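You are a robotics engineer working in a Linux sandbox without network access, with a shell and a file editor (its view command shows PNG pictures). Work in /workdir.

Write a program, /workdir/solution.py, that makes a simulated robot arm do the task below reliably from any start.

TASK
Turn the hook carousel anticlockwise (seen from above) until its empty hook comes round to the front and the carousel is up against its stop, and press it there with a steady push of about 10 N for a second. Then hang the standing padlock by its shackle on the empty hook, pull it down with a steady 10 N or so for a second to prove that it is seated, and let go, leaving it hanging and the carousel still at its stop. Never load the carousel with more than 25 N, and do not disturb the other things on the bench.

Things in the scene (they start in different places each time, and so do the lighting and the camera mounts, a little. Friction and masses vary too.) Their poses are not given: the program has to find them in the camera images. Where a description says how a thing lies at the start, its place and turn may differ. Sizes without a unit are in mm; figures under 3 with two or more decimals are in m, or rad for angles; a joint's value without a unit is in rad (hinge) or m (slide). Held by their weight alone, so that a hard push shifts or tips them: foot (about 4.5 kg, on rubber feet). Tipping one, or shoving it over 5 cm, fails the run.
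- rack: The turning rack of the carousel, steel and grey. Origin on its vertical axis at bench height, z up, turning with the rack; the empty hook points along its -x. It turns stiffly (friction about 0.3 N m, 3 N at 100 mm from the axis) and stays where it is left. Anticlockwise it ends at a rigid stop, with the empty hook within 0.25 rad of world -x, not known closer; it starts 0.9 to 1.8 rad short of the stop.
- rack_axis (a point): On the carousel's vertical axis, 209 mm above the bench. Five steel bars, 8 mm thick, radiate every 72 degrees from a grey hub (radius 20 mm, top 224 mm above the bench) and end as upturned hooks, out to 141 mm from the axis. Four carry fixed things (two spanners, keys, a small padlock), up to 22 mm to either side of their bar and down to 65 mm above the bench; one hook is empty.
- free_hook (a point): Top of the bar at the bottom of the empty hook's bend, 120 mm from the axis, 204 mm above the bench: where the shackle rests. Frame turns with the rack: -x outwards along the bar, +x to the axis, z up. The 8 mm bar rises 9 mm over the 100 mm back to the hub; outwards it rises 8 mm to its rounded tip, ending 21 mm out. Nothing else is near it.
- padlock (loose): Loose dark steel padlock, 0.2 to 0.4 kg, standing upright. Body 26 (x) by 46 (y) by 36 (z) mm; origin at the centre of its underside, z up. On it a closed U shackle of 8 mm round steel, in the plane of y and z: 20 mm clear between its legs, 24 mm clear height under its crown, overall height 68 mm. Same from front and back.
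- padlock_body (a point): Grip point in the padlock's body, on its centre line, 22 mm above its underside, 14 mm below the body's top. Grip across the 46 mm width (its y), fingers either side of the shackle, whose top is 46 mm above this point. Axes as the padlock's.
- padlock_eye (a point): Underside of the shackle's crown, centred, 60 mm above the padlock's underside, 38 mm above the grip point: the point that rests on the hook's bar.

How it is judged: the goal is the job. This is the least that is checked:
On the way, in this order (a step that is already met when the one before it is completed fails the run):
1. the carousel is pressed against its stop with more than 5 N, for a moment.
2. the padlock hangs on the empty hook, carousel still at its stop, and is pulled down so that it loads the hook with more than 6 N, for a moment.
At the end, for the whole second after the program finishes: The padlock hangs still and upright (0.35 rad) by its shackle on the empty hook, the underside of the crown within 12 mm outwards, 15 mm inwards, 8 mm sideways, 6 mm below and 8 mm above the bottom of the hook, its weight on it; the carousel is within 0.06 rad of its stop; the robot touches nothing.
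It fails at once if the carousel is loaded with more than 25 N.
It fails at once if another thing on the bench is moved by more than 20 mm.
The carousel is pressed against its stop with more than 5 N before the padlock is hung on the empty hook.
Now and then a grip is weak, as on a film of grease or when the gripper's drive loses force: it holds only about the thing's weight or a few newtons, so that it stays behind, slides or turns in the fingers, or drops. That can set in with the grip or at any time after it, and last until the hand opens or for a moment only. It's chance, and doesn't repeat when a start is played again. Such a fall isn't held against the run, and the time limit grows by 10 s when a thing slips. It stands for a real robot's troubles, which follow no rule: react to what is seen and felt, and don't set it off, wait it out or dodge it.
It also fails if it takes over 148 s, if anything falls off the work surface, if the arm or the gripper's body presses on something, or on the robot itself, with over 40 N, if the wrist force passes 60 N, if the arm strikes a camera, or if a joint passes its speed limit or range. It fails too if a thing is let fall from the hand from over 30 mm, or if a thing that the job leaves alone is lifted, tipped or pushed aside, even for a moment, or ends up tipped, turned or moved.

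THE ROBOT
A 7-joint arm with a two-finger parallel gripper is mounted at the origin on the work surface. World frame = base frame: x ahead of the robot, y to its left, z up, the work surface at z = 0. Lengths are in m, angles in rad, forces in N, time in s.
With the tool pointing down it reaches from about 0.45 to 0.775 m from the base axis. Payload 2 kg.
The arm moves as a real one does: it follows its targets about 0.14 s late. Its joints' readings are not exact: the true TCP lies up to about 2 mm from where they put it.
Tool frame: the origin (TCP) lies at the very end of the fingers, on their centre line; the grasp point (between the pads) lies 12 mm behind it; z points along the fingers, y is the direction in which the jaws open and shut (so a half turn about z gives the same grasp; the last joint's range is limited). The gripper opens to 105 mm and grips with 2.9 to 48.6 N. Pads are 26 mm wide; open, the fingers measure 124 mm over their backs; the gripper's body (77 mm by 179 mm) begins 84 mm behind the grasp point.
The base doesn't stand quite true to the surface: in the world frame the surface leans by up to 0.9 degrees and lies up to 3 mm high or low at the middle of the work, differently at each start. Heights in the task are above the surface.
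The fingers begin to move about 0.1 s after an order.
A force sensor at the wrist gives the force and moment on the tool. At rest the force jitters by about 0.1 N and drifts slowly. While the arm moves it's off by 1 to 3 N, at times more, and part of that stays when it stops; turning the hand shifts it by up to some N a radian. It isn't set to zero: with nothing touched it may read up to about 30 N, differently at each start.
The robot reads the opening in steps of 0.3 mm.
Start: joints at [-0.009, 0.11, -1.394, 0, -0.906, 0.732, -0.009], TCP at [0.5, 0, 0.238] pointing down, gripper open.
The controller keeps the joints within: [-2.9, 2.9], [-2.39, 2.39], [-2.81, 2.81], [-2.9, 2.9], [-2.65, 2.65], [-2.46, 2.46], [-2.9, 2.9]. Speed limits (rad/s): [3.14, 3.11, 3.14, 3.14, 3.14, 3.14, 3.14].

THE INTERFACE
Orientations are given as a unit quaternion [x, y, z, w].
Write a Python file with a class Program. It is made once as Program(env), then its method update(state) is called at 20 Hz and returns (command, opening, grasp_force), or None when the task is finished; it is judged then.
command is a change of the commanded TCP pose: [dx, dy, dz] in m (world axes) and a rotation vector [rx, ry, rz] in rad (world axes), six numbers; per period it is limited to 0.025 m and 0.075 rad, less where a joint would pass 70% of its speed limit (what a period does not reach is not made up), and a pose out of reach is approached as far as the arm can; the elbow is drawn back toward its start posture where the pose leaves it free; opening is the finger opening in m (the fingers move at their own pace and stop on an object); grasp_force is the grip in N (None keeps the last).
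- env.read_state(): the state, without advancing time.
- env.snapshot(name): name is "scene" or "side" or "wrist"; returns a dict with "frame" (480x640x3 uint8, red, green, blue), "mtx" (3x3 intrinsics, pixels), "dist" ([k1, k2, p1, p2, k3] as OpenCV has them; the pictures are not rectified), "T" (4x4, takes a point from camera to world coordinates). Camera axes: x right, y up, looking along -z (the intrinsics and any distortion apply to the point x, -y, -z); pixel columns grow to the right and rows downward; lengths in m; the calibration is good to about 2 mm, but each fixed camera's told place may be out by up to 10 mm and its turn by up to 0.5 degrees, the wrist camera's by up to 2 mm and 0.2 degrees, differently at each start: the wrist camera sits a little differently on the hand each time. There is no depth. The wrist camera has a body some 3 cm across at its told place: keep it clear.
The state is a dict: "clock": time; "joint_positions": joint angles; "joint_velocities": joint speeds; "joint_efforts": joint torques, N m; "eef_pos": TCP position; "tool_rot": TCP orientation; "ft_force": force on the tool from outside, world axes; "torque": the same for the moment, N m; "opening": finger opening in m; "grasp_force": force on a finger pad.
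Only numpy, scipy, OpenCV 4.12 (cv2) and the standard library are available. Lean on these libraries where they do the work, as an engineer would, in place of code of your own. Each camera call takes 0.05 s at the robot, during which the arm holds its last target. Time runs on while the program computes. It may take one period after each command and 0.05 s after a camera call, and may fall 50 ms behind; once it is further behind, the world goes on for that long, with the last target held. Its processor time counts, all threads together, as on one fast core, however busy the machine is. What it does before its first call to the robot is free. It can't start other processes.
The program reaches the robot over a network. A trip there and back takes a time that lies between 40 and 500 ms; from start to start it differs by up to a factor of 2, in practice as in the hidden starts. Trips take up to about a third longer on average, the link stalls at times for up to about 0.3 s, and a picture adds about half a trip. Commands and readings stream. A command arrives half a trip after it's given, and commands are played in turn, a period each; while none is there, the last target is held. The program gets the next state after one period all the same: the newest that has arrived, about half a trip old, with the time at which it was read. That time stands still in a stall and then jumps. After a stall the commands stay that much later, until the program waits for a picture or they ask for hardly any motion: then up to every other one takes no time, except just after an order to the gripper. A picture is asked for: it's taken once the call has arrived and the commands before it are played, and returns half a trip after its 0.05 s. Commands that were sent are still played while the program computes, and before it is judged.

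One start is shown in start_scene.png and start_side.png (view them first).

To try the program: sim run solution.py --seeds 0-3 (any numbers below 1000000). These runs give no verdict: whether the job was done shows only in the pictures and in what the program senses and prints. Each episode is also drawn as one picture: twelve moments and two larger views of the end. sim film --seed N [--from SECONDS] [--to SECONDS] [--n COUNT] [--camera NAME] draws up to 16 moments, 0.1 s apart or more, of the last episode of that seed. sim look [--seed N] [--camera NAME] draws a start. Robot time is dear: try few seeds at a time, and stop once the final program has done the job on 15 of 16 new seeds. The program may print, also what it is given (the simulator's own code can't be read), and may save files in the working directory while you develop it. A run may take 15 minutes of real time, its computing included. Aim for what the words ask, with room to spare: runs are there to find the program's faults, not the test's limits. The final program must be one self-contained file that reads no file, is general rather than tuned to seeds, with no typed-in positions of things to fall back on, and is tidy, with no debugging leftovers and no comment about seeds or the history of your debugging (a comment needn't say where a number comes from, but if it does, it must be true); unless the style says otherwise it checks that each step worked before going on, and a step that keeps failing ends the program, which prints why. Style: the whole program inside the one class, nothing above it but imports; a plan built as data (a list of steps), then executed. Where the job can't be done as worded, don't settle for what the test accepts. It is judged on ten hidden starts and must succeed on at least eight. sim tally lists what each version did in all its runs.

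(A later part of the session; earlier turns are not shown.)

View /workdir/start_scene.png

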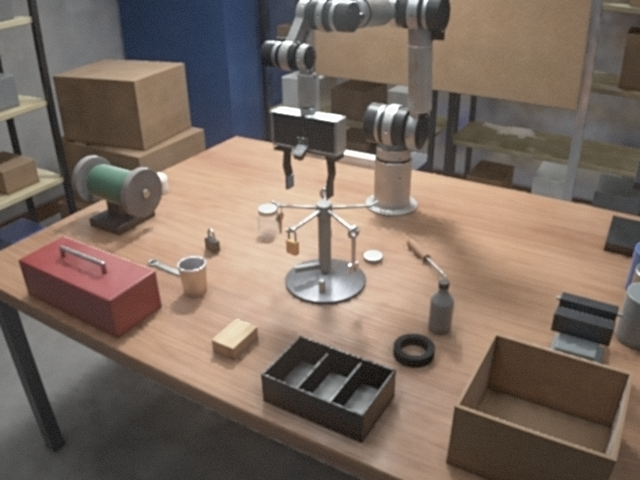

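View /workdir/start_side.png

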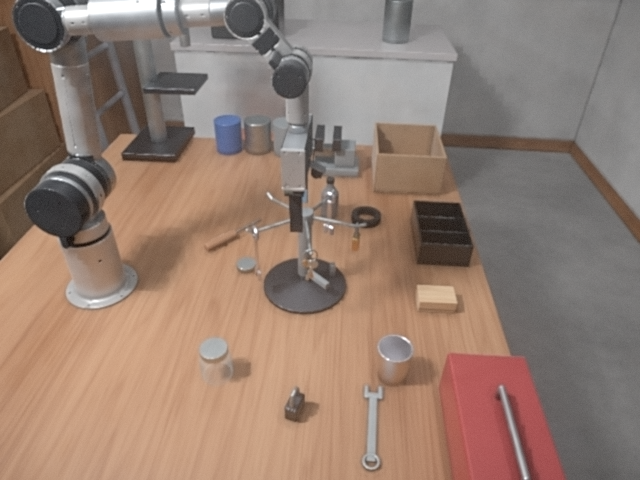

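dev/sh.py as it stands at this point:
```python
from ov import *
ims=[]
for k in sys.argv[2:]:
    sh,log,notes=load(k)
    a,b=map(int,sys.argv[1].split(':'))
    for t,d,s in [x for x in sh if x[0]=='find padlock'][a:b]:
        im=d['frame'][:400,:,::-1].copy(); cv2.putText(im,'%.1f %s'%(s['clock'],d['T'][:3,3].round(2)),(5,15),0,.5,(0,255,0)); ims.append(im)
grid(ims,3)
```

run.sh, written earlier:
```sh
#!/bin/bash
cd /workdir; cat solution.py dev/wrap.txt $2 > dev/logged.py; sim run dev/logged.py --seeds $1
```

```bash
cd /workdir; cat -n solution.py | sed -n 1,480p
```

```bash
cd /workdir; cat -n solution.py | sed -n '481,$p'
```

```bash
cd /workdir/dev; python3 sh.py 2:8 122040; cat run.sh wrap.txt hack.txt; cat ov.py
```

```text
     1	import itertools
     2	
     3	import cv2
     4	import numpy as np
     5	from scipy.ndimage import binary_opening
     6	from scipy.optimize import least_squares
     7	from scipy.spatial import cKDTree
     8	from scipy.spatial.transform import Rotation
     9	
    10	
    11	class Program:
    12	    """Turn the carousel to its stop, press it there, and hang the padlock on its empty hook.
    13	
    14	    Every step of the plan is a generator that yields one arm command per period and returns
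    15	    None if it worked, or else the reason why not.
    16	
    17	    The link is too slow to regulate a force with the stiff arm, so the gripper limits both
    18	    forces: a weakly driven finger yields at the stop, and a light grip slides under the pull.
    19	
    20	    A hand pose is [x, y, z, yaw, pitch, roll] of the TCP. With zero angles the fingers point
    21	    down, the jaws close along y and the wrist camera is on the +x side. A thing's pose is
    22	    (rotation matrix, position).
    23	    """
    24	
    25	    PERIOD = 0.05
    26	    TIME_LIMIT, SLIP_ALLOWANCE = 148.0, 10.0
    27	    FORCE = 10.0
    28	    FIRM_GRIP, LIGHT_GRIP, LEAST_GRIP = 40.0, 8.0, 3.0
    29	    UP = np.array([0.0, 0.0, 1.0])
    30	    SAFE_HEIGHT = 0.26
    31	
    32	    # Robot. The boxes are the hand above the fingertips: x from, x to, half width, z from, z to.
    33	    TOOL_DOWN = np.diag([-1.0, 1.0, -1.0])
    34	    SHOULDER, WRIST_LENGTH = np.array([0.0, 0.0, 0.27]), 0.327
    35	    PAD_DEPTH, CAMERA_AHEAD, JAW_PLAY, SHUT = 0.012, 0.077, 0.018, 0.006
    36	    HAND_BOXES = ((-0.039, 0.039, 0.090, 0.096, 0.190), (0.039, 0.095, 0.030, 0.125, 0.195),
    37	                  (-0.045, 0.045, 0.045, 0.190, 0.380))
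    38	
    39	    # Rack frame: origin on the axis at bench height, x along the empty hook.
    40	    ROD = 0.004
    41	    BAR = ((0.020, 0.209), (0.120, 0.200), (0.137, 0.208))
    42	    SPACING = 2 * np.pi / 5
    43	    STOP_RANGE = (np.pi - 0.25, np.pi + 0.25)
    44	    START_RANGE = (STOP_RANGE[0] - 1.8, STOP_RANGE[1] - 0.9)
    45	    PUSH_HEIGHT = 0.190
    46	    SEAT = (0.119, 0.204)
    47	    # Radius and height of the padlock's eye, and its lean, which follows the slope of the tip.
    48	    THREADING = ((0.180, 0.223, 0.2), (0.150, 0.223, 0.2), (0.137, 0.220, 0.2),
    49	                 (0.128, 0.216, 0.2), (0.119, 0.212, 0.0))
    50	
    51	    # Padlock frame: origin at the centre of the underside, shackle in the y-z plane.
    52	    BODY = np.array([0.026, 0.046, 0.036])
    53	    BEVEL = 0.003
    54	    SHACKLE = ((-0.014, 0.036), (-0.014, 0.051), (-0.011, 0.059), (-0.004, 0.064),
    55	               (0.004, 0.064), (0.011, 0.059), (0.014, 0.051), (0.014, 0.036))
    56	    GRIP_HEIGHT, EYE_HEIGHT, FULL_HEIGHT = 0.022, 0.060, 0.068
    57	    # The ways it rests (standing, flat, on its side): model, ZYX angles, origin height, yaws to try.
    58	    RESTS = (("padlock", (0, 0, 0), 0.0, 10), ("lying padlock", (0, np.pi / 2, 0), 0.013, 20),
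    59	             ("lying padlock", (np.pi / 2, 0, np.pi / 2), 0.023, 20))
    60	
    61	    # Each model is told from the wooden bench by a tone, (red - share * blue) / brightness ** power:
    62	    # share, power, gain. A whole share hides highlights, and the power evens out shadows.
    63	    TONES = {"rack": (1.0, 0.0, 1.0), "padlock": (0.78, 0.0, 1.0), "lying padlock": (0.9, 0.6, 1.25)}
    64	
    65	    def __init__(self, env):
    66	        cv2.setNumThreads(1)
    67	        self.env = env
    68	        self.states = [env.read_state()]
    69	        self.pose = self.measured_pose()
    70	        self.opening, self.grip = self.state["opening"], self.LIGHT_GRIP
    71	        self.views = []             # every picture of the bench so far
    72	        self.search_views = []      # those that show the padlock where it is now
    73	        self.rack = self.stop = None
    74	        self.push_radius = 0.100
    75	        self.padlock = self.first_place = self.expected = self.grasp = self.obstacles = None
    76	        self.slipped, self.lost_at = False, None
    77	        self.rear_row = self.weight = self.unloaded = None
    78	        self.sag = 0.0
    79	        self.plan = [
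    80	            # name, action, tries, step to go back to when it fails
    81	            ("survey", self.survey, 3, "survey"),
    82	            ("turn", self.turn_rack, 3, "survey"),
    83	            ("press", self.press_rack, 3, "turn"),
    84	            ("measure hook", self.measure_hook, 3, "survey"),
    85	            ("find padlock", self.find_padlock, 4, "find padlock"),
    86	            ("choose grasp", self.choose_grasp, 5, "find padlock"),
    87	            ("pick", self.pick, 4, "find padlock"),
    88	            ("carry", self.carry, 3, "find padlock"),
    89	            ("thread", self.thread, 3, "measure hook"),
    90	            ("seat", self.seat, 2, "measure hook"),
    91	            ("pull", self.pull, 4, "pull"),
    92	            ("let go", self.let_go, 2, "let go"),
    93	            ("check stop", self.check_stop, 3, "check stop"),
    94	            ("check padlock", self.check_padlock, 2, "find padlock"),
    95	            ("check stillness", self.check_stillness, 8, "check stillness"),
    96	        ]
    97	        self.runner = self.execute()
    98	
    99	    def update(self, state):
   100	        if self.state["opening"] >= self.SHUT > state["opening"] and self.grip > self.LIGHT_GRIP:
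   101	            self.lost_at = np.array(state["eef_pos"])  # the fingers have just closed on nothing
   102	        self.states = self.states[-9:] + [state]
   103	        if state["clock"] > self.TIME_LIMIT + self.slipped * self.SLIP_ALLOWANCE - 3.0:
   104	            self.report("giving up: out of time")
   105	            return None
   106	        command = next(self.runner, None)
   107	        return None if command is None else (command, self.opening, self.grip)
   108	
   109	    def execute(self):
   110	        names = [step[0] for step in self.plan]
   111	        failures = dict.fromkeys(names, 0)
   112	        index = 0
   113	        while index < len(self.plan):
   114	            name, action, tries, fallback = self.plan[index]
   115	            trouble = yield from action()
   116	            if trouble is None:
   117	                index += 1
   118	                continue
   119	            failures[name] += 1
   120	            if failures[name] >= tries:
   121	                self.report(f"giving up, '{name}' keeps failing: {trouble}")
   122	                return
   123	            self.report(f"'{name}': {trouble}; back to '{fallback}'")
   124	            index = names.index(fallback)
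   125	        self.report("done: the padlock hangs still on the hook and the carousel is at its stop")
   126	
   127	    def report(self, text):
   128	        print(f"{self.state['clock']:6.1f} s  {text}")
   129	
   130	    # ------------------------------------------------------------ steps: the carousel
   131	
   132	    def survey(self):
   133	        views = self.search_views = yield from self.look_over_bench()
   134	        rot, pos, score = self.spot_rack(views)
   135	        if score < 0.3:
   136	            return "no carousel in sight"
   137	        last = self.START_RANGE[1] if self.rack is None else self.STOP_RANGE[1] + 0.1
   138	        angles = (self.yaw_of(rot) + self.SPACING * np.arange(5)) % (2 * np.pi)
   139	        angles = angles[(angles > self.START_RANGE[0] - 0.05) & (angles < last + 0.05)]
   140	        if len(angles) > 1:
   141	            views = views + [(yield from self.look_down_at(pos + 0.08 * self.heading(angles.mean()), 0.40))]
   142	        angle = min(angles, key=lambda a: self.hook_load(views, pos, a))
   143	        self.rack = (rot @ self.about_z(angle - self.yaw_of(rot)), pos)
   144	        self.report(f"carousel at {pos.round(3)}, empty hook at {angle:.2f} rad")
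   145	        return None
   146	
   147	    def turn_rack(self):
   148	        """Sweep the empty hook's bar round with one pad, until that finger is forced open."""
   149	        gap, angle = 0.032, self.yaw_of(self.rack[0])
   150	        yield from self.rise()
   151	        self.opening = gap
   152	        yield from self.move([self.at_bar(angle, 0, self.SAFE_HEIGHT), self.at_bar(angle, 0, 0.225)], speed=[0.3, 0.08])
   153	        self.grip = 0.36 * self.FORCE
   154	        yield from self.settle()
   155	        if (yield from self.move([self.at_bar(angle, 0)], speed=0.05, until=self.bump_guard(5.0))):
   156	            return "the fingers landed on something"
   157	
   158	        def yielded():
   159	            return self.state["opening"] > gap + 0.003
   160	
   161	        near = max(angle, self.STOP_RANGE[0] - 0.05)
   162	        arc = np.r_[np.linspace(angle, near, 30), np.linspace(near, self.STOP_RANGE[1] + 0.2, 20)[1:]]
   163	        yield from self.move([self.at_bar(a, gap / 2 - self.ROD) for a in arc], speed=0.04,
   164	                             spin=np.where(arc <= near, 0.4, 0.14), until=yielded)
   165	        yield from self.settle()
   166	        hand, stopped = self.measured_pose(), yielded()
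   167	        bar = hand[:3] + (self.state["opening"] / 2 - self.ROD) * self.heading(hand[3] + np.pi / 2)
   168	        angle = self.bearing(bar - self.rack[1] - self.PUSH_HEIGHT * self.rack[0][:, 2])
   169	        self.rack = (self.rack[0] @ self.about_z(angle - self.yaw_of(self.rack[0])), self.rack[1])
   170	        yield from self.set_fingers(self.state["opening"] + 0.008)
   171	        if not stopped or angle < self.STOP_RANGE[0] - 0.08:
   172	            return "no stop was felt where it should be"
   173	        self.stop = angle
   174	        self.report(f"stop felt at {angle:.2f} rad")
   175	        return None
   176	
   177	    def press_rack(self):
   178	        """Close one pad on the bar. The fingers are coupled, so it pushes with twice the set grip."""
   179	        gap = 0.030
   180	        yield from self.move([self.at_bar(self.stop, gap / 2 - self.ROD, self.PUSH_HEIGHT + 0.002)], speed=0.04, spin=0.4)
   181	        self.opening, self.grip = gap + 0.010, self.LEAST_GRIP
   182	        yield from self.settle()
   183	        zero, against = self.force(), self.heading(self.stop - np.pi / 2)
   184	        self.opening = gap - 0.014
   185	        yield from self.wait(0.4)
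   186	        # Dragging the pad down a little weights the stand, which keeps its feet from sliding.
   187	        yield from self.move([self.raised(self.pose, -0.003)], speed=0.006)
   188	        yield from self.wait(0.3)
   189	        self.grip = 0.5 * self.FORCE
   190	        push = yield from self.hold_steady(lambda: (self.force() - zero) @ against)
   191	        yield from self.set_fingers(gap + 0.012)
   192	        if push is None:
   193	            return "the push against the stop did not hold steady"
   194	        self.report(f"pressed against the stop with {push:.1f} N")
   195	        return None
   196	
   197	    def measure_hook(self):
   198	        views = yield from self.look_at_hook()
   199	        rot, pos, score = self.fit_rack(views, self.stop, self.rack[1])
   200	        if score < 0.3 or abs(self.yaw_of(rot) - self.stop) > 0.07:
   201	            return "the hook is not seen at the stop"
   202	        self.rack, self.stop = (rot, pos), self.yaw_of(rot)
   203	        return None
   204	
   205	    # ------------------------------------------------------------ steps: the padlock
   206	
   207	    def find_padlock(self):
   208	        if self.expected is None:
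   209	            views = self.search_views or (yield from self.look_over_bench(self.lost_at))
   210	            found = self.spot_padlock(views)
   211	            self.search_views, self.lost_at = [], None
   212	            if found is None or found[2] < 0.4:
   213	                return "no padlock in sight"
   214	            self.expected = self.middle_of(*found[:2])
   215	        spot, self.expected = self.expected, None
   216	        yaw = np.arctan2(spot[1], spot[0]) / 2
   217	        outward = np.copysign(1, spot[1] - self.rack[1][1]) * self.heading(yaw + np.pi / 2)
   218	        beside_rack = np.linalg.norm((spot - self.rack[1])[:2]) < 0.2
   219	        views = []
   220	        for offset in (-0.1, 0.2) if beside_rack else (-0.24, 0.12):
   221	            views.append((yield from self.look_down_at(spot + offset * outward, self.SAFE_HEIGHT, yaw)))
   222	        found = self.spot_padlock(views, near=spot)
   223	        if found is None or found[2] < 0.45:
   224	            return "the padlock is not clearly seen"
   225	        self.padlock = found[:2]
   226	        if self.first_place is None:
   227	            self.first_place = found[1]
   228	        self.obstacles = self.map_obstacles()
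   229	        self.report(f"padlock {'standing' if self.standing() else 'lying'} at {found[1].round(3)}")
   230	        return None
   231	
   232	    def choose_grasp(self):
   233	        """Find the grasp for hanging. If there is none, move or right the padlock first."""
   234	        rot, pos = self.padlock
   235	        if self.standing():
   236	            grasps = [self.holding_at(pos + self.GRIP_HEIGHT * self.UP, yaw, 0.0) for yaw in self.yaws_across(rot[:, 1])]
   237	            grasps = [grasp for grasp in grasps if self.clearance(grasp, self.BODY[1]) > 0.004]
   238	            if grasps:
   239	                self.grasp = min(grasps, key=lambda grasp: abs(grasp[3]))
   240	                return None
   241	        transfer = self.plan_transfer()
   242	        if transfer is None:
   243	            return "there is no room to grip the padlock"
   244	        return (yield from self.transfer(*transfer))
   245	
   246	    def pick(self):
   247	        self.expected = self.middle_of(*self.padlock)
   248	        self.opening, self.grip = self.BODY[1] + self.JAW_PLAY, self.LIGHT_GRIP
   249	        yield from self.move([self.raised(self.grasp, 0.25), self.raised(self.grasp, 0.06)])
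   250	        yield from self.settle()
   251	        empty = self.force()
   252	        trouble = yield from self.take_hold(self.grasp, self.BODY[1])
   253	        if trouble:
   254	            return trouble
   255	        self.rear_row = self.rear_edge_row(self.take_view())
   256	        yield from self.move([self.raised(self.grasp, 0.04)], speed=0.08)
   257	        yield from self.settle()
   258	        self.weight = float(np.clip((empty - self.force())[2], 2.0, 4.0))
   259	        if not self.holding() or self.weak():
   260	            yield from self.put_back()
   261	            return "the grip did not hold the padlock"
   262	        return None
   263	
   264	    def carry(self):
   265	        """Take the padlock round the rack to the front of the hook, and see if it slid on the way."""
   266	        self.sag = 0.0
   267	        path = self.way_round(self.at_hook(*self.THREADING[0]))
   268	        yield from self.move(path, speed=0.2, until=lambda: not self.holding())
   269	        yield from self.settle()
   270	        if self.holding():
   271	            self.sag = self.seen_sag()
   272	            if self.sag:
   273	                self.slipped = True
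   274	                self.report(f"the padlock slid {1000 * self.sag:.0f} mm in the fingers")
   275	            if self.sag < 0.012:
   276	                return None
   277	        yield from self.put_back()
   278	        return "the padlock slipped"
   279	
   280	    def thread(self):
   281	        path = [self.at_hook(*point) for point in self.THREADING]
   282	        if self.sag:
   283	            yield from self.move(path[:1], speed=0.05)
   284	            yield from self.settle()
   285	        self.unloaded = self.force()[2] + self.weight
   286	        bumped, outward = self.bump_guard(3.5), self.rack[0][:, 0]
   287	
   288	        def blocked():
   289	            before_tip = (self.state["eef_pos"] - path[2][:3]) @ outward > 0
   290	            return before_tip and (bumped() or not self.holding())
   291	
   292	        if (yield from self.move(path[1:], speed=[0.035, 0.010, 0.014, 0.014], spin=0.22, until=blocked)):
   293	            yield from self.withdraw()
   294	            return "the shackle did not pass freely over the tip"
   295	        yield from self.settle()
   296	        return None
   297	
   298	    def seat(self):
   299	        """Lower the padlock until the hook takes its weight."""
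   300	        def seated():
   301	            return self.holding() and self.pull_force() > -0.3 * self.weight
   302	
   303	        self.grip = 0.5 * self.FORCE
   304	        if not (yield from self.move([self.raised(self.pose, -0.016)], speed=0.004, until=seated)):
   305	            yield from self.settle()
   306	            if not seated():
   307	                yield from self.withdraw()
   308	                return "the hook did not take the padlock's weight"
   309	        return None
   310	
   311	    def pull(self):
   312	        """Pull down with a grip that slides at the wanted force; take a new grip if it cannot."""
   313	        for attempt in range(4):
   314	            yield from self.move([self.raised(self.pose, -0.0015)], speed=0.004)
   315	            yield from self.wait(0.9)
   316	            force = self.pull_force()
   317	            if abs(force - self.FORCE) < 1.0 or (attempt >= 2 and force < 0.4 * self.FORCE):
   318	                break
   319	            if attempt or force > 0.6 * self.FORCE:
   320	                self.grip = float(np.clip(self.grip * self.FORCE / max(force, 1.0), self.LEAST_GRIP, self.LIGHT_GRIP))
   321	        force = (yield from self.hold_steady(self.pull_force)) if force > 0.7 * self.FORCE else None
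   322	        if force is not None:
   323	            self.report(f"pulled down with {force:.1f} N")
   324	            return None
   325	        self.sag, self.grip = 0.0, self.LEAST_GRIP
   326	        yield from self.set_fingers(self.BODY[1] + self.JAW_PLAY)
   327	        yield from self.move([self.at_hook(*self.SEAT)], speed=0.03)
   328	        yield from self.settle()
   329	        self.unloaded = self.force()[2]
   330	        yield from self.set_fingers(0.0)
   331	        self.grip = 0.5 * self.FORCE
   332	        return "the grip did not hold a steady pull"
   333	
   334	    def let_go(self):
   335	        wide = self.BODY[1] + 0.022
   336	        self.grip = self.LEAST_GRIP
   337	        yield from self.wait(0.3)
   338	        yield from self.set_fingers(wide)
   339	        if self.state["opening"] < wide - 0.005:
   340	            return "the fingers did not open"
   341	        yield from self.move([self.raised(self.pose, 0.04), self.raised(self.pose, 0.11)], speed=[0.06, 0.2])
   342	        return None
   343	
   344	    def check_stop(self):
   345	        views = yield from self.look_at_hook()
   346	        rot, pos, score = self.fit_rack(views, self.stop, self.rack[1])
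   347	        if score < 0.25:
   348	            self.rack = self.spot_rack(views)[:2]
   349	            turns = np.round((self.stop - self.yaw_of(self.rack[0])) / self.SPACING)
   350	            rot, pos, score = self.fit_rack(views, self.yaw_of(self.rack[0]) + turns * self.SPACING, self.rack[1])
   351	            if score < 0.25:
   352	                return "the carousel is not clearly seen"
   353	        self.rack = (rot, pos)
   354	        if self.stop - self.yaw_of(rot) < 0.03:
   355	            return None
   356	        self.push_radius = 0.075  # clear of the hanging padlock
   357	        trouble = yield from self.turn_rack()
   358	        return trouble or "the carousel had left its stop and was turned back"
   359	
   360	    def check_padlock(self):
   361	        rack_rot, rack_pos = self.rack
   362	        origin = rack_pos + rack_rot @ [self.SEAT[0], 0, self.SEAT[1] - self.EYE_HEIGHT]
   363	        rot, pos, score = self.fit(self.views[-2:], "padlock", rack_rot, origin, [.01, .01, .01, .1, .1, .3], (9, 6, 4, 3, 2, 1.5))
   364	        offset = rack_rot.T @ (pos + self.EYE_HEIGHT * rot[:, 2] - rack_pos) - [self.SEAT[0], 0, self.SEAT[1]]
   365	        if score > 0.35 and np.all(np.abs(offset) < [0.011, 0.007, 0.006]) and rot[2, 2] > np.cos(0.3):
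   366	            self.padlock = (rot, pos)
   367	            self.report(f"padlock hangs {(1000 * offset).round(1)} mm from the bottom of the hook")
   368	            return None
   369	        self.slipped, self.expected, self.search_views = True, None, []
   370	        yield np.zeros(6)
   371	        return "the padlock is not seen hanging in the hook's bend"
   372	
   373	    def check_stillness(self):
   374	        corners = []
   375	        for pause in (0.05, 0.1, 0.2):
   376	            yield from self.wait(pause)
   377	            rot, pos, _ = self.fit([self.take_view()], "padlock", *self.padlock, [.005, .005, .0001, .001, .001, .1], (4, 2, 1.5))
   378	            corners.append(pos + rot[:, 1] * self.BODY[1] / 2)
   379	        return "the padlock still swings" if np.ptp(corners, axis=0).max() > 0.0008 else None
   380	
   381	    # ------------------------------------------------------------ gripping and recovery
   382	
   383	    def take_hold(self, grasp, width):
   384	        """Go in to the grasp and grip firmly, anew if the pads do not report the ordered force."""
   385	        if (yield from self.move([grasp], speed=0.06, until=self.bump_guard(5.0))):
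   386	            yield from self.move([self.backed(grasp, 0.07)], speed=0.1)
   387	            return "the fingers landed on something"
   388	        yield from self.settle()
   389	        for _ in range(3):
   390	            yield from self.set_fingers(0.0)
   391	            self.grip = self.FIRM_GRIP
   392	            yield from self.wait_for(lambda: not self.weak(), 1.2)
   393	            if self.holding(width) and not self.weak():
   394	                return None
   395	            self.slipped = self.slipped or self.weak()
   396	            self.report(f"poor grip: {self.state['grasp_force']:.0f} N at {1000 * self.state['opening']:.0f} mm")
   397	            self.grip = self.LIGHT_GRIP
   398	            yield from self.set_fingers(width + self.JAW_PLAY)
   399	        yield from self.move([self.backed(grasp, 0.07)], speed=0.1)
   400	        return "the fingers did not get a firm hold"
   401	
   402	    def withdraw(self):
   403	        yield from self.move([self.at_hook(*point) for point in self.THREADING[::-1]
   404	                              if (self.at_hook(*point) - self.pose)[:3] @ self.rack[0][:, 0] > 0], speed=0.03, spin=0.3)
   405	        yield from self.settle()
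   406	        yield from self.put_back()
   407	
   408	    def put_back(self):
   409	        """Stand whatever the fingers still hold back where it was picked up, and let go."""
   410	        self.slipped, self.search_views = True, []
   411	        if self.pose[2] > 0.08 and not self.empty_handed():
   412	            yield from self.move(self.way_round(self.raised(self.grasp, 0.08)), speed=0.2, until=self.empty_handed)
   413	            yield from self.settle()
   414	        if self.empty_handed():
   415	            self.expected, self.grip = None, self.LIGHT_GRIP
   416	            return
   417	        # If held by the shackle, the body must stay below the fingertips. The last stretch is made
   418	        # with a light grip, which lets the bench push the padlock back up.
   419	        rest = self.raised(self.grasp, 0.0 if self.holding() else 0.032)
   420	        yield from self.move([self.raised(rest, 0.03)], speed=0.06)
   421	        self.grip = self.LIGHT_GRIP
   422	        yield from self.move([rest], speed=0.04)
   423	        yield from self.settle()
   424	        yield from self.set_fingers(self.BODY[1] + self.JAW_PLAY)
   425	
   426	    def transfer(self, grasp, place, width):
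   427	        """Move the padlock from one grasp pose to another; returns what became of it."""
   428	        self.expected, self.search_views = self.middle_of(*self.padlock), []
   429	        self.opening, self.grip = width + self.JAW_PLAY, self.LIGHT_GRIP
   430	        yield from self.move(self.way_in(grasp), spin=0.8)
   431	        yield from self.settle()
   432	        trouble = yield from self.take_hold(grasp, width)
   433	        if trouble:
   434	            yield from self.move(self.way_in(grasp)[:1], speed=0.2)
   435	            return trouble
   436	        path = self.way_in(grasp)[::-1] + self.way_in(place)
   437	        if np.linalg.norm((place - grasp)[:3]) < 0.05 and grasp[3] == place[3]:
   438	            path = [self.raised(grasp, 0.04), self.raised(place, 0.04)]
   439	        yield from self.move([self.raised(grasp, 0.01)], speed=0.06)
   440	        yield from self.move(path, speed=0.25, spin=0.8)
   441	        self.expected = None if self.empty_handed() else place[:3]
   442	        if self.expected is not None:
   443	            yield from self.move([self.raised(place, 0.008), place], speed=[0.1, 0.03])
   444	            self.grip = self.LIGHT_GRIP
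   445	            yield from self.wait(0.4)
   446	            yield from self.set_fingers(width + self.JAW_PLAY)
   447	        yield from self.move(self.way_in(place)[::-1], speed=[0.12, 0.3])
   448	        return "the padlock had to be moved first" if self.expected is not None else "the padlock fell while being moved"
   449	
   450	    # ------------------------------------------------------------ grasp planning
   451	
   452	    def standing(self):
   453	        return self.padlock[0][2, 2] > 0.9
   454	
   455	    def yaws_across(self, axis):
   456	        """The two hand yaws at which the jaws close along a level axis."""
   457	        return (self.bearing(axis) + np.array([0.5, 1.5]) * np.pi + np.pi) % (2 * np.pi) - np.pi
   458	
   459	    def plan_transfer(self):
   460	        """(grasp, place, width): right a lying padlock if there is room, else move it into the open."""
   461	        rot, pos = self.padlock
   462	        lying = not self.standing()
   463	        floor = pos[2] - (np.abs(rot[2, :2]) @ self.BODY[:2] / 2 if lying else 0.0)
   464	        options = []
   465	        for axis in np.flatnonzero(np.abs(rot[2]) < 0.5):
   466	            width = self.FULL_HEIGHT if axis == 2 else self.BODY[axis]
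   467	            point = pos + rot[:, 2] * (width / 2 if axis == 2 else 0.024)
   468	            point[2] = max(point[2], floor + 0.022)
   469	            for yaw in self.yaws_across(rot[:, axis]):
   470	                if lying and axis < 2:
   471	                    # Lean over the shackle by 45 degrees, then as far the other way: a quarter turn.
   472	                    lean = np.sign(rot[:, 2] @ self.heading(yaw)) * np.pi / 4
   473	                    options.append((-1.0, point, yaw, lean, -lean, 0.024, width))
   474	                options += [(abs(lean), point, yaw, lean, lean, point[2] - floor, width) for lean in (0, -0.35, 0.35, -0.7, 0.7)]
   475	        spots = self.open_spots()
   476	        for _, point, yaw, lean, end_lean, height, width in sorted(options, key=lambda option: option[0]):
   477	            grasp = self.holding_at(point, yaw, lean)
   478	            if self.clearance(grasp, width) < 0.004:
   479	                continue
   480	            if lean != end_lean:
```

```text
   481	                place = self.holding_at(np.r_[point[:2], floor + height + 0.002], yaw, end_lean)
   482	                if self.clearance(place, width) > 0.01 and np.linalg.norm((point - self.rack[1])[:2]) > 0.25:
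   483	                    return grasp, place, width
   484	            places = []
   485	            for spot, end_yaw in itertools.product(spots, np.linspace(-np.pi, np.pi, 16, endpoint=False)):
   486	                # If it is still lying, its shackle must point away from the rack to be righted next.
   487	                away = self.heading(self.bearing(spot) + np.copysign(np.pi / 2, spot[1] - self.rack[1][1]))
   488	                if lying and lean == end_lean and self.about_z(end_yaw - yaw) @ rot[:, 2] @ away < 0.9:
   489	                    continue
   490	                place = self.holding_at(spot + (self.first_place[2] + height + 0.002) * self.UP, end_yaw, end_lean)
   491	                room = self.clearance(place, width)
   492	                if room > 0.01:
   493	                    places.append((min(room, 0.04) - 0.005 * abs(end_yaw - yaw), place))
   494	            if places:
   495	                return grasp, max(places, key=lambda place: place[0])[1], width
   496	        return None
   497	
   498	    def open_spots(self):
   499	        """A few roomy places in easy reach, by preference near the padlock's first place."""
   500	        spots = np.array([r * self.heading(a) for r in np.arange(0.46, 0.63, 0.04) for a in np.arange(-0.9, 0.91, 0.05)])
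   501	        room = np.minimum(cKDTree(self.obstacles[:, :2]).query(spots[:, :2])[0], 0.13)
   502	        room = np.minimum(room, np.linalg.norm((spots - self.rack[1])[:, :2], axis=1) - 0.2)
   503	        room -= 0.15 * np.linalg.norm((spots - self.first_place)[:, :2], axis=1)
   504	        chosen = []
   505	        for spot in spots[np.argsort(-room)]:
   506	            if len(chosen) < 3 and all(np.linalg.norm(spot - other) > 0.06 for other in chosen):
   507	                chosen.append(spot)
   508	        return chosen
   509	
   510	    def in_reach(self, pose):
   511	        """False near the arm's limits, and where the hand would line up with the forearm."""
   512	        back, azimuth = self.turn_of(pose).apply(self.UP), np.arctan2(pose[1], pose[0])
   513	        wrist = pose[:3] + self.WRIST_LENGTH * back - self.SHOULDER
   514	        outward, sideways, _ = self.about_z(-azimuth) @ back
   515	        return (np.linalg.norm(wrist[:2]) > 0.25 and np.linalg.norm(wrist) < 0.82
   516	                and abs(pose[3] - azimuth) < (2.2 if pose[4] else 2.7) and (outward > -0.37 or abs(sideways) > 0.45))
   517	
   518	    def clearance(self, grasp, width):
   519	        """Least distance from the open hand to an obstacle on its way in; -1 if out of reach."""
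   520	        over, back = self.way_in(grasp)
   521	        if not (self.in_reach(grasp) and self.in_reach(over)):
   522	            return -1.0
   523	        jaw = (width + self.JAW_PLAY) / 2
   524	        boxes = np.array(self.HAND_BOXES + ((-0.014, 0.014, jaw + 0.011, 0.0, 0.085), (-0.014, 0.014, jaw + 0.045, 0.085, 0.096)))
   525	        low, high = boxes[:, [0, 2, 3]] * [1, -1, 1], boxes[:, [1, 2, 4]]
   526	        turn = self.turn_of(grasp).as_matrix()
   527	        near = self.obstacles[np.linalg.norm((self.obstacles - back[:3])[:, :2], axis=1) < (0.33 if grasp[4] else 0.17)]
   528	        room = 0.05
   529	        for pose in [grasp, (grasp + back) / 2, *np.linspace(back, over, 4)[:-1]]:
   530	            points = ((near - pose[:3]) @ turn)[:, None]
   531	            room = np.linalg.norm(points - np.clip(points, low, high), axis=-1).min(initial=room)
   532	        return room
   533	
   534	    def map_obstacles(self):
   535	        """Points on the rack and the arm's base, and those that no picture shows as bare bench."""
   536	        rot, pos = self.rack
   537	        grid = np.moveaxis(np.mgrid[0.2:0.9:0.01, -0.65:0.65:0.01, 0.01:0.16:0.02], 0, -1)
   538	        seen, bare = 0, 0
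   539	        for view in self.views:
   540	            pixels = self.project(view, grid).reshape(len(grid), -1, 2)
   541	            bench = cv2.erode(((view["wood"] > 0.5) & (view["light"] > 0.62)).astype(np.float32), np.ones((4, 4)))
   542	            clear = self.sample(view["clear"], pixels) > 0.99
   543	            seen, bare = seen + clear, bare + (clear & (self.sample(bench, pixels) > 0.5))
   544	        filled = ((seen >= 2) & (bare == 0)).reshape(grid.shape[:3])
   545	        filled[..., 1:] = binary_opening(filled[..., 1:], np.ones((3, 3, 1)))  # what is thin lies flat
   546	        filled &= (np.linalg.norm((grid - pos)[..., :2], axis=-1) > 0.16) | (grid[..., 2] < 0.02)
   547	        # The padlock is no obstacle to itself. Where it first stood, no picture may show the bench bare.
   548	        filled &= np.linalg.norm((grid - self.first_place)[..., :2], axis=-1) > 0.05
   549	        inside = np.abs((grid - self.padlock[1]) @ self.padlock[0] - self.FULL_HEIGHT / 2 * self.UP)
   550	        filled &= np.any(inside > [0.019, 0.029, 0.040], axis=-1)
   551	        filled = np.logical_or.accumulate(filled[..., ::-1], axis=2)[..., ::-1]
   552	        bar = np.array([[r, 0, z] for r in np.arange(0, 0.142, 0.01) for z in (0.196, 0.213)])
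   553	        load = np.array(list(itertools.product((0.110, 0.130), (-0.022, 0, 0.022), np.arange(0.065, 0.226, 0.02))))
   554	        arms = [(np.vstack([bar, load]) if k else bar) @ (rot @ self.about_z(k * self.SPACING)).T + pos for k in range(5)]
   555	        base = [0.09 * self.heading(a) + z * self.UP for a in np.arange(0, 6.2, 0.3) for z in np.arange(0, 0.36, 0.04)]
   556	        return np.vstack([grid[filled], *arms, base])
   557	
   558	    # ------------------------------------------------------------ poses
   559	
   560	    @staticmethod
   561	    def heading(angle):
   562	        return np.array([np.cos(angle), np.sin(angle), 0.0])
   563	
   564	    @staticmethod
   565	    def bearing(vector):
   566	        return float(np.arctan2(vector[1], vector[0]) % (2 * np.pi))
   567	
   568	    def yaw_of(self, rot):
   569	        return self.bearing(rot[:, 0])
   570	
   571	    @staticmethod
   572	    def about_z(angle):
   573	        return Rotation.from_rotvec([0, 0, angle]).as_matrix()
   574	
   575	    @staticmethod
   576	    def turn_of(pose):
   577	        return Rotation.from_euler("ZYX", pose[3:])
   578	
   579	    @staticmethod
   580	    def middle_of(rot, pos):
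   581	        return pos + 0.028 * rot[:, 2]
   582	
   583	    @staticmethod
   584	    def raised(pose, height):
   585	        return pose + [0, 0, height, 0, 0, 0]
   586	
   587	    def backed(self, pose, distance):
   588	        return pose + np.r_[self.turn_of(pose).apply(distance * self.UP), 0, 0, 0]
   589	
   590	    def holding_at(self, point, yaw, lean):
   591	        """Hand pose with the middle of the pads at point."""
   592	        return self.backed(np.r_[point, yaw, lean, 0], -self.PAD_DEPTH)
   593	
   594	    def at_bar(self, angle, lead, height=PUSH_HEIGHT):
   595	        """Hand astride a bar that points along angle, shifted anticlockwise by lead."""
   596	        rot, pos = self.rack
   597	        spot = pos + height * rot[:, 2] + self.push_radius * self.heading(angle) + lead * self.heading(angle + np.pi / 2)
   598	        lean = np.interp(np.linalg.norm(spot[:2]), [0.73, 0.78], [0.0, 0.3])  # spares the arm its full stretch
   599	        return np.r_[spot, angle - np.pi, lean, 0]
   600	
   601	    def at_hook(self, radius, height, lean=0.0):
   602	        """Hand pose that puts the held padlock's eye at this point along the empty hook."""
   603	        rot, pos = self.rack
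   604	        eye = np.r_[pos + rot @ [radius, 0, height], self.yaw_of(rot) - np.pi, lean, 0]
   605	        return self.backed(eye, self.GRIP_HEIGHT - self.PAD_DEPTH - self.EYE_HEIGHT + self.sag)
   606	
   607	    def way_in(self, grasp):
   608	        back = self.backed(grasp, 0.07)
   609	        return [self.raised(back, self.SAFE_HEIGHT + 0.02 - back[2]), back]
   610	
   611	    def way_round(self, goal):
   612	        """Waypoints to goal that keep the fingers outside the circle of the hooks."""
   613	        axis, height = self.rack[1][:2], max(self.pose[2], goal[2])
   614	        path = np.linspace(self.raised(self.pose, height - self.pose[2]), self.raised(goal, height - goal[2]), 16)
   615	        offsets = path[1:-1, :2] - axis
   616	        path[1:-1, :2] = axis + offsets * np.maximum(1, 0.195 / np.linalg.norm(offsets, axis=1, keepdims=True))
   617	        return [*path, goal]
   618	
   619	    # ------------------------------------------------------------ sensing
   620	
   621	    @property
   622	    def state(self):
   623	        return self.states[-1]
   624	
   625	    def measured_pose(self):
   626	        turn = Rotation.from_quat(self.state["tool_rot"]) * Rotation.from_matrix(self.TOOL_DOWN)
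   627	        return np.r_[self.state["eef_pos"], turn.as_euler("ZYX")]
   628	
   629	    def force(self, count=6):
   630	        return np.median([state["ft_force"] for state in self.states[-count:]], axis=0)
   631	
   632	    def pull_force(self):
   633	        return self.force(3)[2] - self.unloaded
   634	
   635	    def bump_guard(self, limit):
   636	        zero = self.force()
   637	        return lambda: np.linalg.norm(self.force(3) - zero) > limit
   638	
   639	    def holding(self, width=BODY[1]):
   640	        return abs(self.state["opening"] - width) < 0.003
   641	
   642	    def empty_handed(self):
   643	        return self.state["opening"] < self.SHUT
   644	
   645	    def weak(self):
   646	        return self.state["grasp_force"] < 0.6 * self.grip
   647	
   648	    def seen_sag(self):
   649	        """How far the padlock has slid down since it was gripped; 0 if too little to tell."""
   650	        row = self.rear_edge_row(self.take_view())
   651	        if row is None or self.rear_row is None or self.rear_row - row < 3.5:
   652	            return 0.0
   653	        return 0.00095 * (self.rear_row - row)
   654	
   655	    def hold_steady(self, reading):
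   656	        """Keep still until reading has been near the wanted force for over a second; its mean."""
   657	        run = []
   658	        for _ in range(round(3.5 / self.PERIOD)):
   659	            yield np.zeros(6)
   660	            value = reading()
   661	            run = run + [(self.state["clock"], value)] if abs(value - self.FORCE) < 2.0 else []
   662	            if run and run[-1][0] - run[0][0] > 1.2:
   663	                return float(np.mean([value for _, value in run]))
   664	        return None
   665	
   666	    # ------------------------------------------------------------ motion
   667	
   668	    def wait(self, seconds):
   669	        yield from self.wait_for(lambda: False, seconds)
   670	
   671	    def wait_for(self, condition, seconds):
   672	        for _ in range(round(seconds / self.PERIOD)):
   673	            yield np.zeros(6)
   674	            if condition():
   675	                return
   676	
   677	    def move(self, waypoints, speed=0.3, spin=1.0, until=None):
   678	        """Go smoothly through the waypoints; True if until() cut the move short."""
   679	        points = np.vstack([self.pose, *waypoints])
   680	        legs = np.diff(points, axis=0)
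   681	        spans = np.maximum(np.linalg.norm(legs[:, :3], axis=1) / speed, np.linalg.norm(legs[:, 3:], axis=1) / spin)
   682	        times = np.r_[0, np.cumsum(spans + 1e-6)]
   683	        window = np.hanning(9 if np.max(speed) > 0.05 else 5)[1:-1]
   684	        ticks = self.PERIOD * np.arange(2 - len(window), times[-1] / self.PERIOD + len(window))
   685	        path = [np.convolve(np.interp(ticks, times, column), window / window.sum(), "valid") for column in points.T]
   686	        for pose in np.transpose(path):
   687	            if until is not None and until():
   688	                return True
   689	            turn = self.turn_of(pose) * self.turn_of(self.pose).inv()
   690	            command, self.pose = np.r_[pose[:3] - self.pose[:3], turn.as_rotvec()], pose
   691	            yield command
   692	        return False
   693	
   694	    def settle(self):
   695	        """Wait until the readings, which lag behind the commands, show the arm at rest."""
   696	        def error():
   697	            return np.linalg.norm(self.state["eef_pos"] - self.pose[:3])
   698	
   699	        def resting():
   700	            old = self.states[-4]
   701	            return self.state["clock"] - old["clock"] > 0.1 and np.linalg.norm(self.state["eef_pos"] - old["eef_pos"]) < 0.0004
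   702	
   703	        yield from self.wait(0.3)
   704	        yield from self.wait_for(lambda: resting() and error() < 0.0015, 0.9)
   705	        if error() >= 0.0015 or not resting():
   706	            yield from self.wait_for(resting, 1.0)
   707	        if resting() and error() > 0.008:  # the controller left out part of a move: make it up
   708	            goal, self.pose = self.pose, self.measured_pose()
   709	            yield from self.move([goal], speed=0.05, spin=0.3)
   710	            yield from self.wait(1.0)
   711	
   712	    def set_fingers(self, opening):
   713	        """Order an opening and wait until the fingers have reached it or have closed on something."""
   714	        closing, self.opening = opening < self.state["opening"], opening
   715	
   716	        def done():
   717	            pressing = closing and all(state["grasp_force"] > 1.5 for state in self.states[-3:])
   718	            return pressing or abs(self.state["opening"] - opening) < 0.0015
   719	
   720	        yield from self.wait_for(done, 2.5)
   721	
   722	    def rise(self):
   723	        if self.pose[2] < self.SAFE_HEIGHT:
   724	            yield from self.move([self.raised(self.pose, self.SAFE_HEIGHT - self.pose[2])], speed=0.2)
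   725	
   726	    def look_down_at(self, spot, height, yaw=0.0):
   727	        """A picture with the wrist camera above spot, as near as the arm gets."""
   728	        yield from self.rise()
   729	        self.opening = 0.0
   730	        place = (spot - self.CAMERA_AHEAD * self.heading(yaw))[:2]
   731	        place *= np.clip(np.linalg.norm(place), 0.28, 0.73) / np.linalg.norm(place)
   732	        yield from self.move([np.r_[place, height, yaw, 0, 0]], spin=0.9)
   733	        yield from self.wait(0.3)
   734	        self.views.append(self.take_view())
   735	        return self.views[-1]
   736	
   737	    def look_over_bench(self, middle=None):
   738	        if middle is None:  # a repeated look is taken from a little elsewhere
   739	            middle = np.array([0.56 - 0.04 * (len(self.views) % 3), 0.0, 0.0])
   740	        views = []
   741	        for side in (-0.17, 0.17):
   742	            views.append((yield from self.look_down_at(middle + [0, side, 0], 0.43)))
   743	        return views
   744	
   745	    def look_at_hook(self):
   746	        views = []
   747	        for side in (-0.12, 0.12):
   748	            spot = self.rack[1] + 0.07 * self.heading(self.stop) + [0, side, 0]
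   749	            views.append((yield from self.look_down_at(spot, 0.31)))
   750	        if self.search_views:
   751	            self.search_views = self.search_views + views
   752	        return views
   753	
   754	    # ------------------------------------------------------------ vision
   755	
   756	    def take_view(self):
   757	        return self.make_view(self.env.snapshot("wrist"))
   758	
   759	    def make_view(self, shot):
   760	        """A rectified wrist picture with its projection and the maps that the fits work on."""
   761	        mtx, pose = np.asarray(shot["mtx"]), np.asarray(shot["T"])
   762	        rgb = cv2.undistort(shot["frame"], mtx, np.asarray(shot["dist"])).astype(np.float32)
   763	        rgb = cv2.GaussianBlur(rgb, (0, 0), 0.7)
   764	        grey = cv2.cvtColor(rgb, cv2.COLOR_RGB2GRAY)
   765	        light = grey / np.maximum(cv2.resize(cv2.medianBlur(grey[::4, ::4].astype(np.uint8), 31), grey.shape[::-1]), 1)
   766	
   767	        def against_bench(image):
   768	            return image / np.median(image[:250:4, ::4])
   769	
   770	        tones = {thing: gain * against_bench((rgb[..., 0] - share * rgb[..., 2]) / (grey + 20) ** power)
   771	                 for thing, (share, power, gain) in self.TONES.items()}
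   772	        slopes = {thing: np.dstack([cv2.Sobel(tone, -1, 1, 0, scale=1 / 8), cv2.Sobel(tone, -1, 0, 1, scale=1 / 8)])
   773	                  for thing, tone in tones.items()}
   774	        clear = np.zeros_like(grey)  # the part of the picture that the shut hand leaves free
   775	        clear[3:375, 3:-3] = 1
   776	        clear[250:, 290:485] = 0
   777	        return {"P": mtx @ np.diag([1.0, -1.0, -1.0]) @ np.linalg.inv(pose)[:3], "eye": pose[:3, 3], "focal": mtx[0, 0],
   778	                "light": light, "wood": against_bench((rgb[..., 0] - rgb[..., 2]) / (grey + 20)),
   779	                "tones": tones, "slopes": slopes, "clear": clear}
   780	
   781	    @staticmethod
   782	    def project(view, points):
   783	        h = points @ view["P"][:, :3].T + view["P"][:, 3]
   784	        return h[..., :2] / h[..., 2:]
   785	
   786	    @staticmethod
   787	    def sample(image, pixels):
   788	        return cv2.remap(image, pixels.astype(np.float32), None, cv2.INTER_LINEAR)
   789	
   790	    @staticmethod
   791	    def rear_edge_row(view):
   792	        """Row at which the bench begins behind the held padlock, between finger and camera bracket."""
   793	        rows = np.arange(305, 356)
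   794	        profile = np.maximum.accumulate(view["wood"][rows, 292:325].max(axis=1))
   795	        return float(np.interp(0.6 * profile[-1], profile, rows)) if profile[-1] > 0.45 else None
   796	
   797	    @staticmethod
   798	    def rod_outline(path, eye, radius, step):
   799	        """Points on both flanks of a bent round rod, and tangents that run round its outline."""
   800	        points, tangents = [], []
   801	        for a, b in zip(path[:-1], path[1:]):
   802	            n = max(2, int(np.linalg.norm(b - a) / step))
   803	            axis = a + np.outer((np.arange(n) + 0.5) / n, b - a)
   804	            side = np.cross(b - a, a - eye)
   805	            side *= radius / np.linalg.norm(side)
   806	            points += [axis + side, axis - side]
   807	            tangents += [np.tile(b - a, (n, 1)), np.tile(a - b, (n, 1))]
   808	        return np.vstack(points), np.vstack(tangents)
   809	
   810	    def rack_outline(self, eye):
   811	        parts = []
   812	        for k in range(5):
   813	            out = self.heading(k * self.SPACING)
   814	            path = np.array([r * out + z * self.UP for r, z in self.BAR])
   815	            parts.append(self.rod_outline(path, eye, self.ROD, 0.005))
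   816	            end = np.cross(np.cross(out, self.UP), path[-1] - eye)
   817	            end *= np.sign(end @ out) * self.ROD / np.linalg.norm(end)
   818	            parts.append((np.tile(path[-1] + end, (3, 1)), np.tile(np.cross(path[-1] - eye, end), (3, 1))))
   819	        return tuple(np.vstack(part) for part in zip(*parts))
   820	
   821	    def padlock_outline(self, eye):
   822	        half = self.BODY / 2
   823	        core, centre = half - self.BEVEL, half[2] * self.UP
   824	        seen = eye - centre
   825	        parts = []
   826	        for i, sj, sk in itertools.product(range(3), (1, -1), (1, -1)):
   827	            j, k = (i + 1) % 3, (i + 2) % 3
   828	            if (sj * seen[j] > core[j]) != (sk * seen[k] > core[k]):  # just one face at this edge is in sight
   829	                edge = np.zeros((2, 3))
   830	                edge[:, i], edge[:, j], edge[:, k] = (-core[i], core[i]), sj * core[j], sk * core[k]
   831	                points, tangents = self.rod_outline(edge + centre, eye, self.BEVEL, 0.003)
   832	                outer = (points - centre - edge[0]) @ edge.mean(axis=0) > 0
   833	                parts.append((points[outer], tangents[outer]))
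   834	        points, tangents = self.rod_outline(np.array([[0, y, z] for y, z in self.SHACKLE]), eye, self.ROD, 0.003)
   835	        slabs = (np.array([-half, half]) - seen)[:, None] / (points - eye + 1e-12)
   836	        off_body = slabs.min(axis=0).max(axis=1) > slabs.max(axis=0).min(axis=1)
   837	        parts.append((points[off_body], tangents[off_body]))
   838	        return tuple(np.vstack(part) for part in zip(*parts))
   839	
   840	    def contour(self, view, thing, rot, pos):
   841	        """Model points on a thing's outline, their pixels, and the outward normals there."""
   842	        outline = self.rack_outline if thing == "rack" else self.padlock_outline
   843	        points, tangents = outline(rot.T @ (view["eye"] - pos))
   844	        world = points @ rot.T + pos
   845	        pixels = self.project(view, world)
   846	        along = self.project(view, world + 0.01 * tangents @ rot.T) - pixels
   847	        return points, pixels, along[:, ::-1] * [1, -1] / np.linalg.norm(along, axis=1, keepdims=True)
   848	
   849	    def edge_strength(self, view, thing, pixels, normals):
   850	        slope = self.sample(view["slopes"][thing], pixels)
   851	        across = slope[..., 0] * normals[..., 0] + slope[..., 1] * normals[..., 1]
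   852	        along = slope[..., 0] * normals[..., 1] - slope[..., 1] * normals[..., 0]
   853	        return np.maximum(across - np.abs(along), 0) / 0.1
   854	
   855	    def match(self, views, thing, rot, pos, shifts=((0.0, 0.0, 0.0),)):
   856	        """For each shift of the pose, how well the outline lies on steel-to-wood edges (0 to 1)."""
   857	        total, count, size = 0.0, 0.0, 0
   858	        for view in views:
   859	            _, pixels, normals = self.contour(view, thing, rot, pos)
   860	            pixels = pixels + (self.project(view, pos + shifts) - self.project(view, pos))[:, None]
   861	            clear = self.sample(view["clear"], pixels)
   862	            total += (clear * np.tanh(self.edge_strength(view, thing, pixels, normals))).sum(axis=1)
   863	            count += clear.sum(axis=1)
   864	            size += pixels.shape[1]
   865	        return total / np.maximum(count, size / len(views))
   866	
   867	    def fit(self, views, thing, rot, pos, leeway, reaches):
   868	        """Pull a pose onto the picture edges, searching ever fewer pixels away; (rot, pos, score).
   869	
   870	        leeway is how far the pose may be out along and about x, y and z. A seventh unknown takes
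   871	        up the fraction of a pixel by which blur makes dark things look slimmer.
   872	        """
   873	        leeway, change = np.asarray(leeway), np.zeros(7)
   874	
   875	        def posed(c):
   876	            return Rotation.from_rotvec(c[3:6] * leeway[3:]).as_matrix() @ rot, pos + c[:3] * leeway[:3]
   877	
   878	        def misfit(c, pairs):
   879	            r, p = posed(c)
   880	            return np.concatenate([weights * (((self.project(view, points @ r.T + p) - edges) * normals).sum(axis=1) + 0.3 * c[6])
   881	                                   for view, points, edges, normals, weights in pairs] + [c])
   882	
   883	        for reach in reaches:
   884	            offsets = np.arange(-reach, reach + 0.01, 0.25)
   885	            pairs = []
   886	            for view in views:
   887	                points, pixels, normals = self.contour(view, thing, *posed(change))
   888	                lines = pixels[:, None] + offsets[:, None] * normals[:, None]
   889	                strength = self.edge_strength(view, thing, lines, normals[:, None]) * np.exp(-0.4 * (offsets / reach) ** 2)
   890	                weights = np.tanh(strength.max(axis=1)) * (self.sample(view["clear"], lines).min(axis=1) > 0.99)
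   891	                pairs.append((view, points, lines[np.arange(len(lines)), strength.argmax(axis=1)], normals, weights))
   892	            change = least_squares(misfit, change, args=(pairs,), loss="soft_l1", f_scale=0.5, max_nfev=6).x
   893	        return *posed(change), float(self.match(views, thing, *posed(change))[0])
   894	
   895	    def fit_rack(self, views, angle, pos):
   896	        return self.fit(views, "rack", self.about_z(angle), pos, [.01, .01, .01, .002, .002, .1], (12, 8, 5, 3, 2, 1.5))
   897	
   898	    def spot_rack(self, views):
   899	        """Search the plane of the bars for a five-armed star of steel."""
   900	        cell, corner, size = 0.0025, np.array([0.25, -0.45]), (280, 360)
   901	        plane = np.array([[cell, 0, corner[0]], [0, cell, corner[1]], [0, 0, 0.205], [0, 0, 1]])
   902	        steel = 0
   903	        for view in views:
   904	            tone, clear = (cv2.warpPerspective(image, view["P"] @ plane, size, flags=cv2.INTER_LINEAR | cv2.WARP_INVERSE_MAP)
   905	                           for image in (view["tones"]["rack"], view["clear"]))
   906	            steel = steel + clear * np.tanh((cv2.GaussianBlur(tone, (0, 0), 3) - tone) / 0.15)
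   907	        arm = int(self.BAR[-1][0] / cell)
   908	        guesses = []
   909	        for angle in np.arange(24) * self.SPACING / 24:
   910	            star = np.zeros((2 * arm + 1, 2 * arm + 1), np.float32)
   911	            for k in range(5):
   912	                tip = np.rint(arm + arm * self.heading(angle + k * self.SPACING)[:2]).astype(int)
   913	                cv2.line(star, (arm, arm), tip.tolist(), 1.0, 2)
   914	            _, value, _, at = cv2.minMaxLoc(cv2.filter2D(steel, -1, star / star.sum(), borderType=cv2.BORDER_CONSTANT))
   915	            guesses.append((value, angle, np.append(corner + cell * np.array(at), 0.0)))
   916	        _, angle, pos = max(guesses, key=lambda guess: guess[0])
   917	        return self.fit_rack(views, angle, pos)
   918	
   919	    def hook_load(self, views, pos, angle):
   920	        """Strength of the edges on both sides of a hook's bend: high where something hangs on it."""
   921	        out, side = self.heading(angle), self.heading(angle + np.pi / 2)
   922	        spots = np.array([[pos + r * out + s * side + 0.205 * self.UP for r in np.arange(0.108, 0.132, 0.001)]
   923	                          for s in (-0.010, -0.008, 0.008, 0.010)])
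   924	        values = []
   925	        for view in views:
   926	            pixels = self.project(view, spots)
   927	            if self.sample(view["clear"], pixels).min() > 0.99:
   928	                values.append(np.linalg.norm(self.sample(view["slopes"]["rack"], pixels), axis=-1).max(axis=1).min())
   929	        return float(np.median(values)) if values else np.inf
   930	
   931	    @staticmethod
   932	    def blob_spots(view):
   933	        """Where on the bench the dark or grey blobs of about the padlock's size are."""
   934	        dark = view["light"] < 0.62
   935	        spots = []
   936	        for mask in (dark | (view["wood"] < 0.4), dark):
   937	            mask = cv2.morphologyEx((mask * view["clear"]).astype(np.uint8), cv2.MORPH_CLOSE, np.ones((3, 3), np.uint8))
   938	            _, _, stats, centres = cv2.connectedComponentsWithStats(cv2.morphologyEx(mask, cv2.MORPH_OPEN, np.ones((4, 4), np.uint8)))
   939	            for stat, centre in zip(stats[1:], centres[1:]):
   940	                ray = np.linalg.solve(view["P"][:, :3], [*centre, 1.0])
   941	                depth = (0.02 - view["eye"][2]) / ray[2]
   942	                spot, scale = (view["eye"] + depth * ray) * [1, 1, 0], depth / view["focal"]
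   943	                if 3e-4 < stat[4] * scale ** 2 < 50e-4 and max(stat[2:4]) * scale < 0.11 and np.linalg.norm(spot) < 0.8:
   944	                    spots.append(spot)
   945	        return spots
   946	
   947	    def spot_padlock(self, views, near=None):
   948	        """The best fit of the padlock at any blob; it can be lying only once it has slipped."""
   949	        spots = [] if near is None else [near * [1, 1, 0]]
   950	        for spot in itertools.chain(*map(self.blob_spots, views)):
   951	            wanted = np.linalg.norm((spot - self.rack[1])[:2]) > 0.1 if near is None else np.linalg.norm((spot - near)[:2]) < 0.08
   952	            if wanted and all(np.linalg.norm(spot - other) > 0.010 for other in spots):
   953	                spots.append(spot)
   954	        shifts = np.mgrid[-0.015:0.016:0.003, -0.015:0.016:0.003, 0:1].reshape(3, -1).T
   955	        fits = []
   956	        for thing, angles, height, count in self.RESTS if self.slipped else self.RESTS[:1]:
   957	            turns = [self.about_z(k * np.pi / 10) @ Rotation.from_euler("ZYX", angles).as_matrix() for k in range(count)]
   958	            guesses = []
   959	            for spot in spots:
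   960	                seeing = [view for view in views if self.sample(view["clear"], self.project(view, spot)[None, None]).item() > 0] or views
   961	                for rot in turns:
   962	                    pos = spot - self.middle_of(rot, 0.0) * [1, 1, 0] + height * self.UP
   963	                    scores = self.match(seeing, thing, rot, pos, shifts)
   964	                    guesses.append((scores.max(), rot, pos + shifts[scores.argmax()]))
   965	            fits += [self.fit(views, thing, rot, pos, [.01, .01, .005, .005, .005, .2], (5, 3, 2, 1.5))
   966	                     for _, rot, pos in sorted(guesses, key=lambda guess: -guess[0])[:3]]
   967	        return max(fits, key=lambda fit: fit[2], default=None)
```

```text
#!/bin/bash
cd /workdir; cat solution.py dev/wrap.txt $2 > dev/logged.py; sim run dev/logged.py --seeds $1

import pickle as _pk, traceback as _tb
_Base=Program
class _Env:
    def __init__(s,env,o): s.e=env; s.o=o
    def read_state(s): return s.e.read_state()
    def snapshot(s,n):
        d=s.e.snapshot(n); s.o._shots.append((s.o._tag,d,s.o.state)); return d
class Program(_Base):
    def __init__(s,env):
        s._shots=[]; s._log=[]; s._tag=''; s._notes=[]
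        super().__init__(_Env(env,s))
        s._fn='/workdir/dev/data/r_%d.pkl'%int(abs(s.state['ft_force'][0])*1e5); print(s._fn)
        def w(name,f):
            def g():
                s._tag=name; s._notes.append((name,s.state['clock'],s.rack,s.padlock)); r=yield from f(); return r
            return g
        s.plan[:]=[(p[0],w(p[0],p[1]))+tuple(p[2:]) for p in s.plan]
    def _dump(s): _pk.dump((s._shots,s._log,s._notes),open(s._fn,'wb'))
    def _hack(s,r): return r
    def update(s,st):
        try: r=super().update(st)
        except Exception: _tb.print_exc(); r=None
        if r is None or st['clock']>156: s._dump(); return None
        s._log.append((st,s.pose.copy(),s._tag,s.opening,s.grip))
        if st['clock']>140 and len(s._log)%100==0: s._dump()
        return s._hack(r)

_P2=Program
class Program(_P2):
    """dev only: emulate weak grips by overriding the gripper order"""
    _n=0; _done=False; _k=0
    def _hack(s,r):
        mode=_MODES[int(abs(s._log[0][0]['ft_force'][0])*1e5)] if isinstance(_MODES,dict) else _MODES
        tag,at,kind=mode
        c,o,g=r
        if s._tag==tag and not s._done:
            s._n+=1
            if s._n>=at:
                s._k+=1
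                if s._k==1: print('   INJECT',mode,s.state['clock'],s.pose.round(3))
                if kind=='drop':
                    o=.06
                    if s._k>=7: s._done=True
                elif kind=='weak': g=2.9
                else:
                    o=.0475
                    if s._k>=kind: s._done=True
        if s._k and kind=='weak' and o>.05: s._done=True
        return c,o,g
    def carry(s):
        mode=_MODES[int(abs(s._log[0][0]['ft_force'][0])*1e5)]
        if mode[0]=='slide' and not s._done:
            s._done=True; print('   INJECT',mode); s.grip=8
            yield from s.move([s.grasp],speed=.05); yield from s.settle(); yield from s.set_fingers(.06)
            yield from s.move([s.raised(s.grasp,mode[1])],speed=.05); yield from s.settle(); yield from s.set_fingers(0); s.grip=40
            yield from s.wait(.3); yield from s.move([s.raised(s.grasp,.06)],speed=.05)
        return (yield from super().carry())
import pickle,glob,time,sys,cv2,numpy as np
sys.path.insert(0,'/workdir')
from solution import Program,Rotation
np.set_printoptions(precision=4,suppress=True,linewidth=160)
class _E:
    def read_state(s): return dict(clock=0,opening=.1,eef_pos=np.zeros(3),tool_rot=[0,1,0,0])
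V=Program(_E()); cv2.setNumThreads(1)
def view(d):
    v=V.make_view(d); v['rgb']=cv2.undistort(d['frame'],d['mtx'],d['dist']); return v
def crop(v,o,r,p,cen,h,S=480,key='rgb'):
    c=np.rint(V.project(v,cen)).astype(int); k=S/(2*h)
    M=np.array([[k,0,-(c[0]-h)*k],[0,k,-(c[1]-h)*k]])
    src=v['rgb'][...,::-1].astype(np.uint8).copy() if key=='rgb' else cv2.cvtColor(np.clip(v[key]*170,0,255).astype(np.uint8),cv2.COLOR_GRAY2BGR)
    im=cv2.warpAffine(src,M,(S,S),flags=cv2.INTER_CUBIC)
    for q in V.contour(v,o,r,p)[1]: cv2.circle(im,tuple(np.rint(M@[*q,1]).astype(int).tolist()),1,(0,255,0),-1)
    return im
def grid(ims,n,fn='m.png'):
    ims=ims+[np.zeros_like(ims[0])]*(-len(ims)%n)
    cv2.imwrite(fn,np.vstack([np.hstack(ims[i:i+n]) for i in range(0,len(ims),n)]))
def load(k): return pickle.load(open('/workdir/dev/data/r_%s.pkl'%k,'rb'))
def note(notes,name): return [n for n in notes if n[0]==name][0]
if __name__=='__main__':
    ims=[]
    for k in sys.argv[1:]:
        sh,log,notes=load(k)
        r,c=note(notes,'find padlock')[2]; R,p=note(notes,'pick')[3]
        ims+=[crop(view(d),'rack',r,c,c+[-.06,0,.21],130) for t,d,s in sh if t=='measure hook'][:2]
        ims+=[crop(view(d),'padlock',R,p,p+[0,0,.03],35) for t,d,s in sh if t=='find padlock'][:2]
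    grid(ims,4)
```

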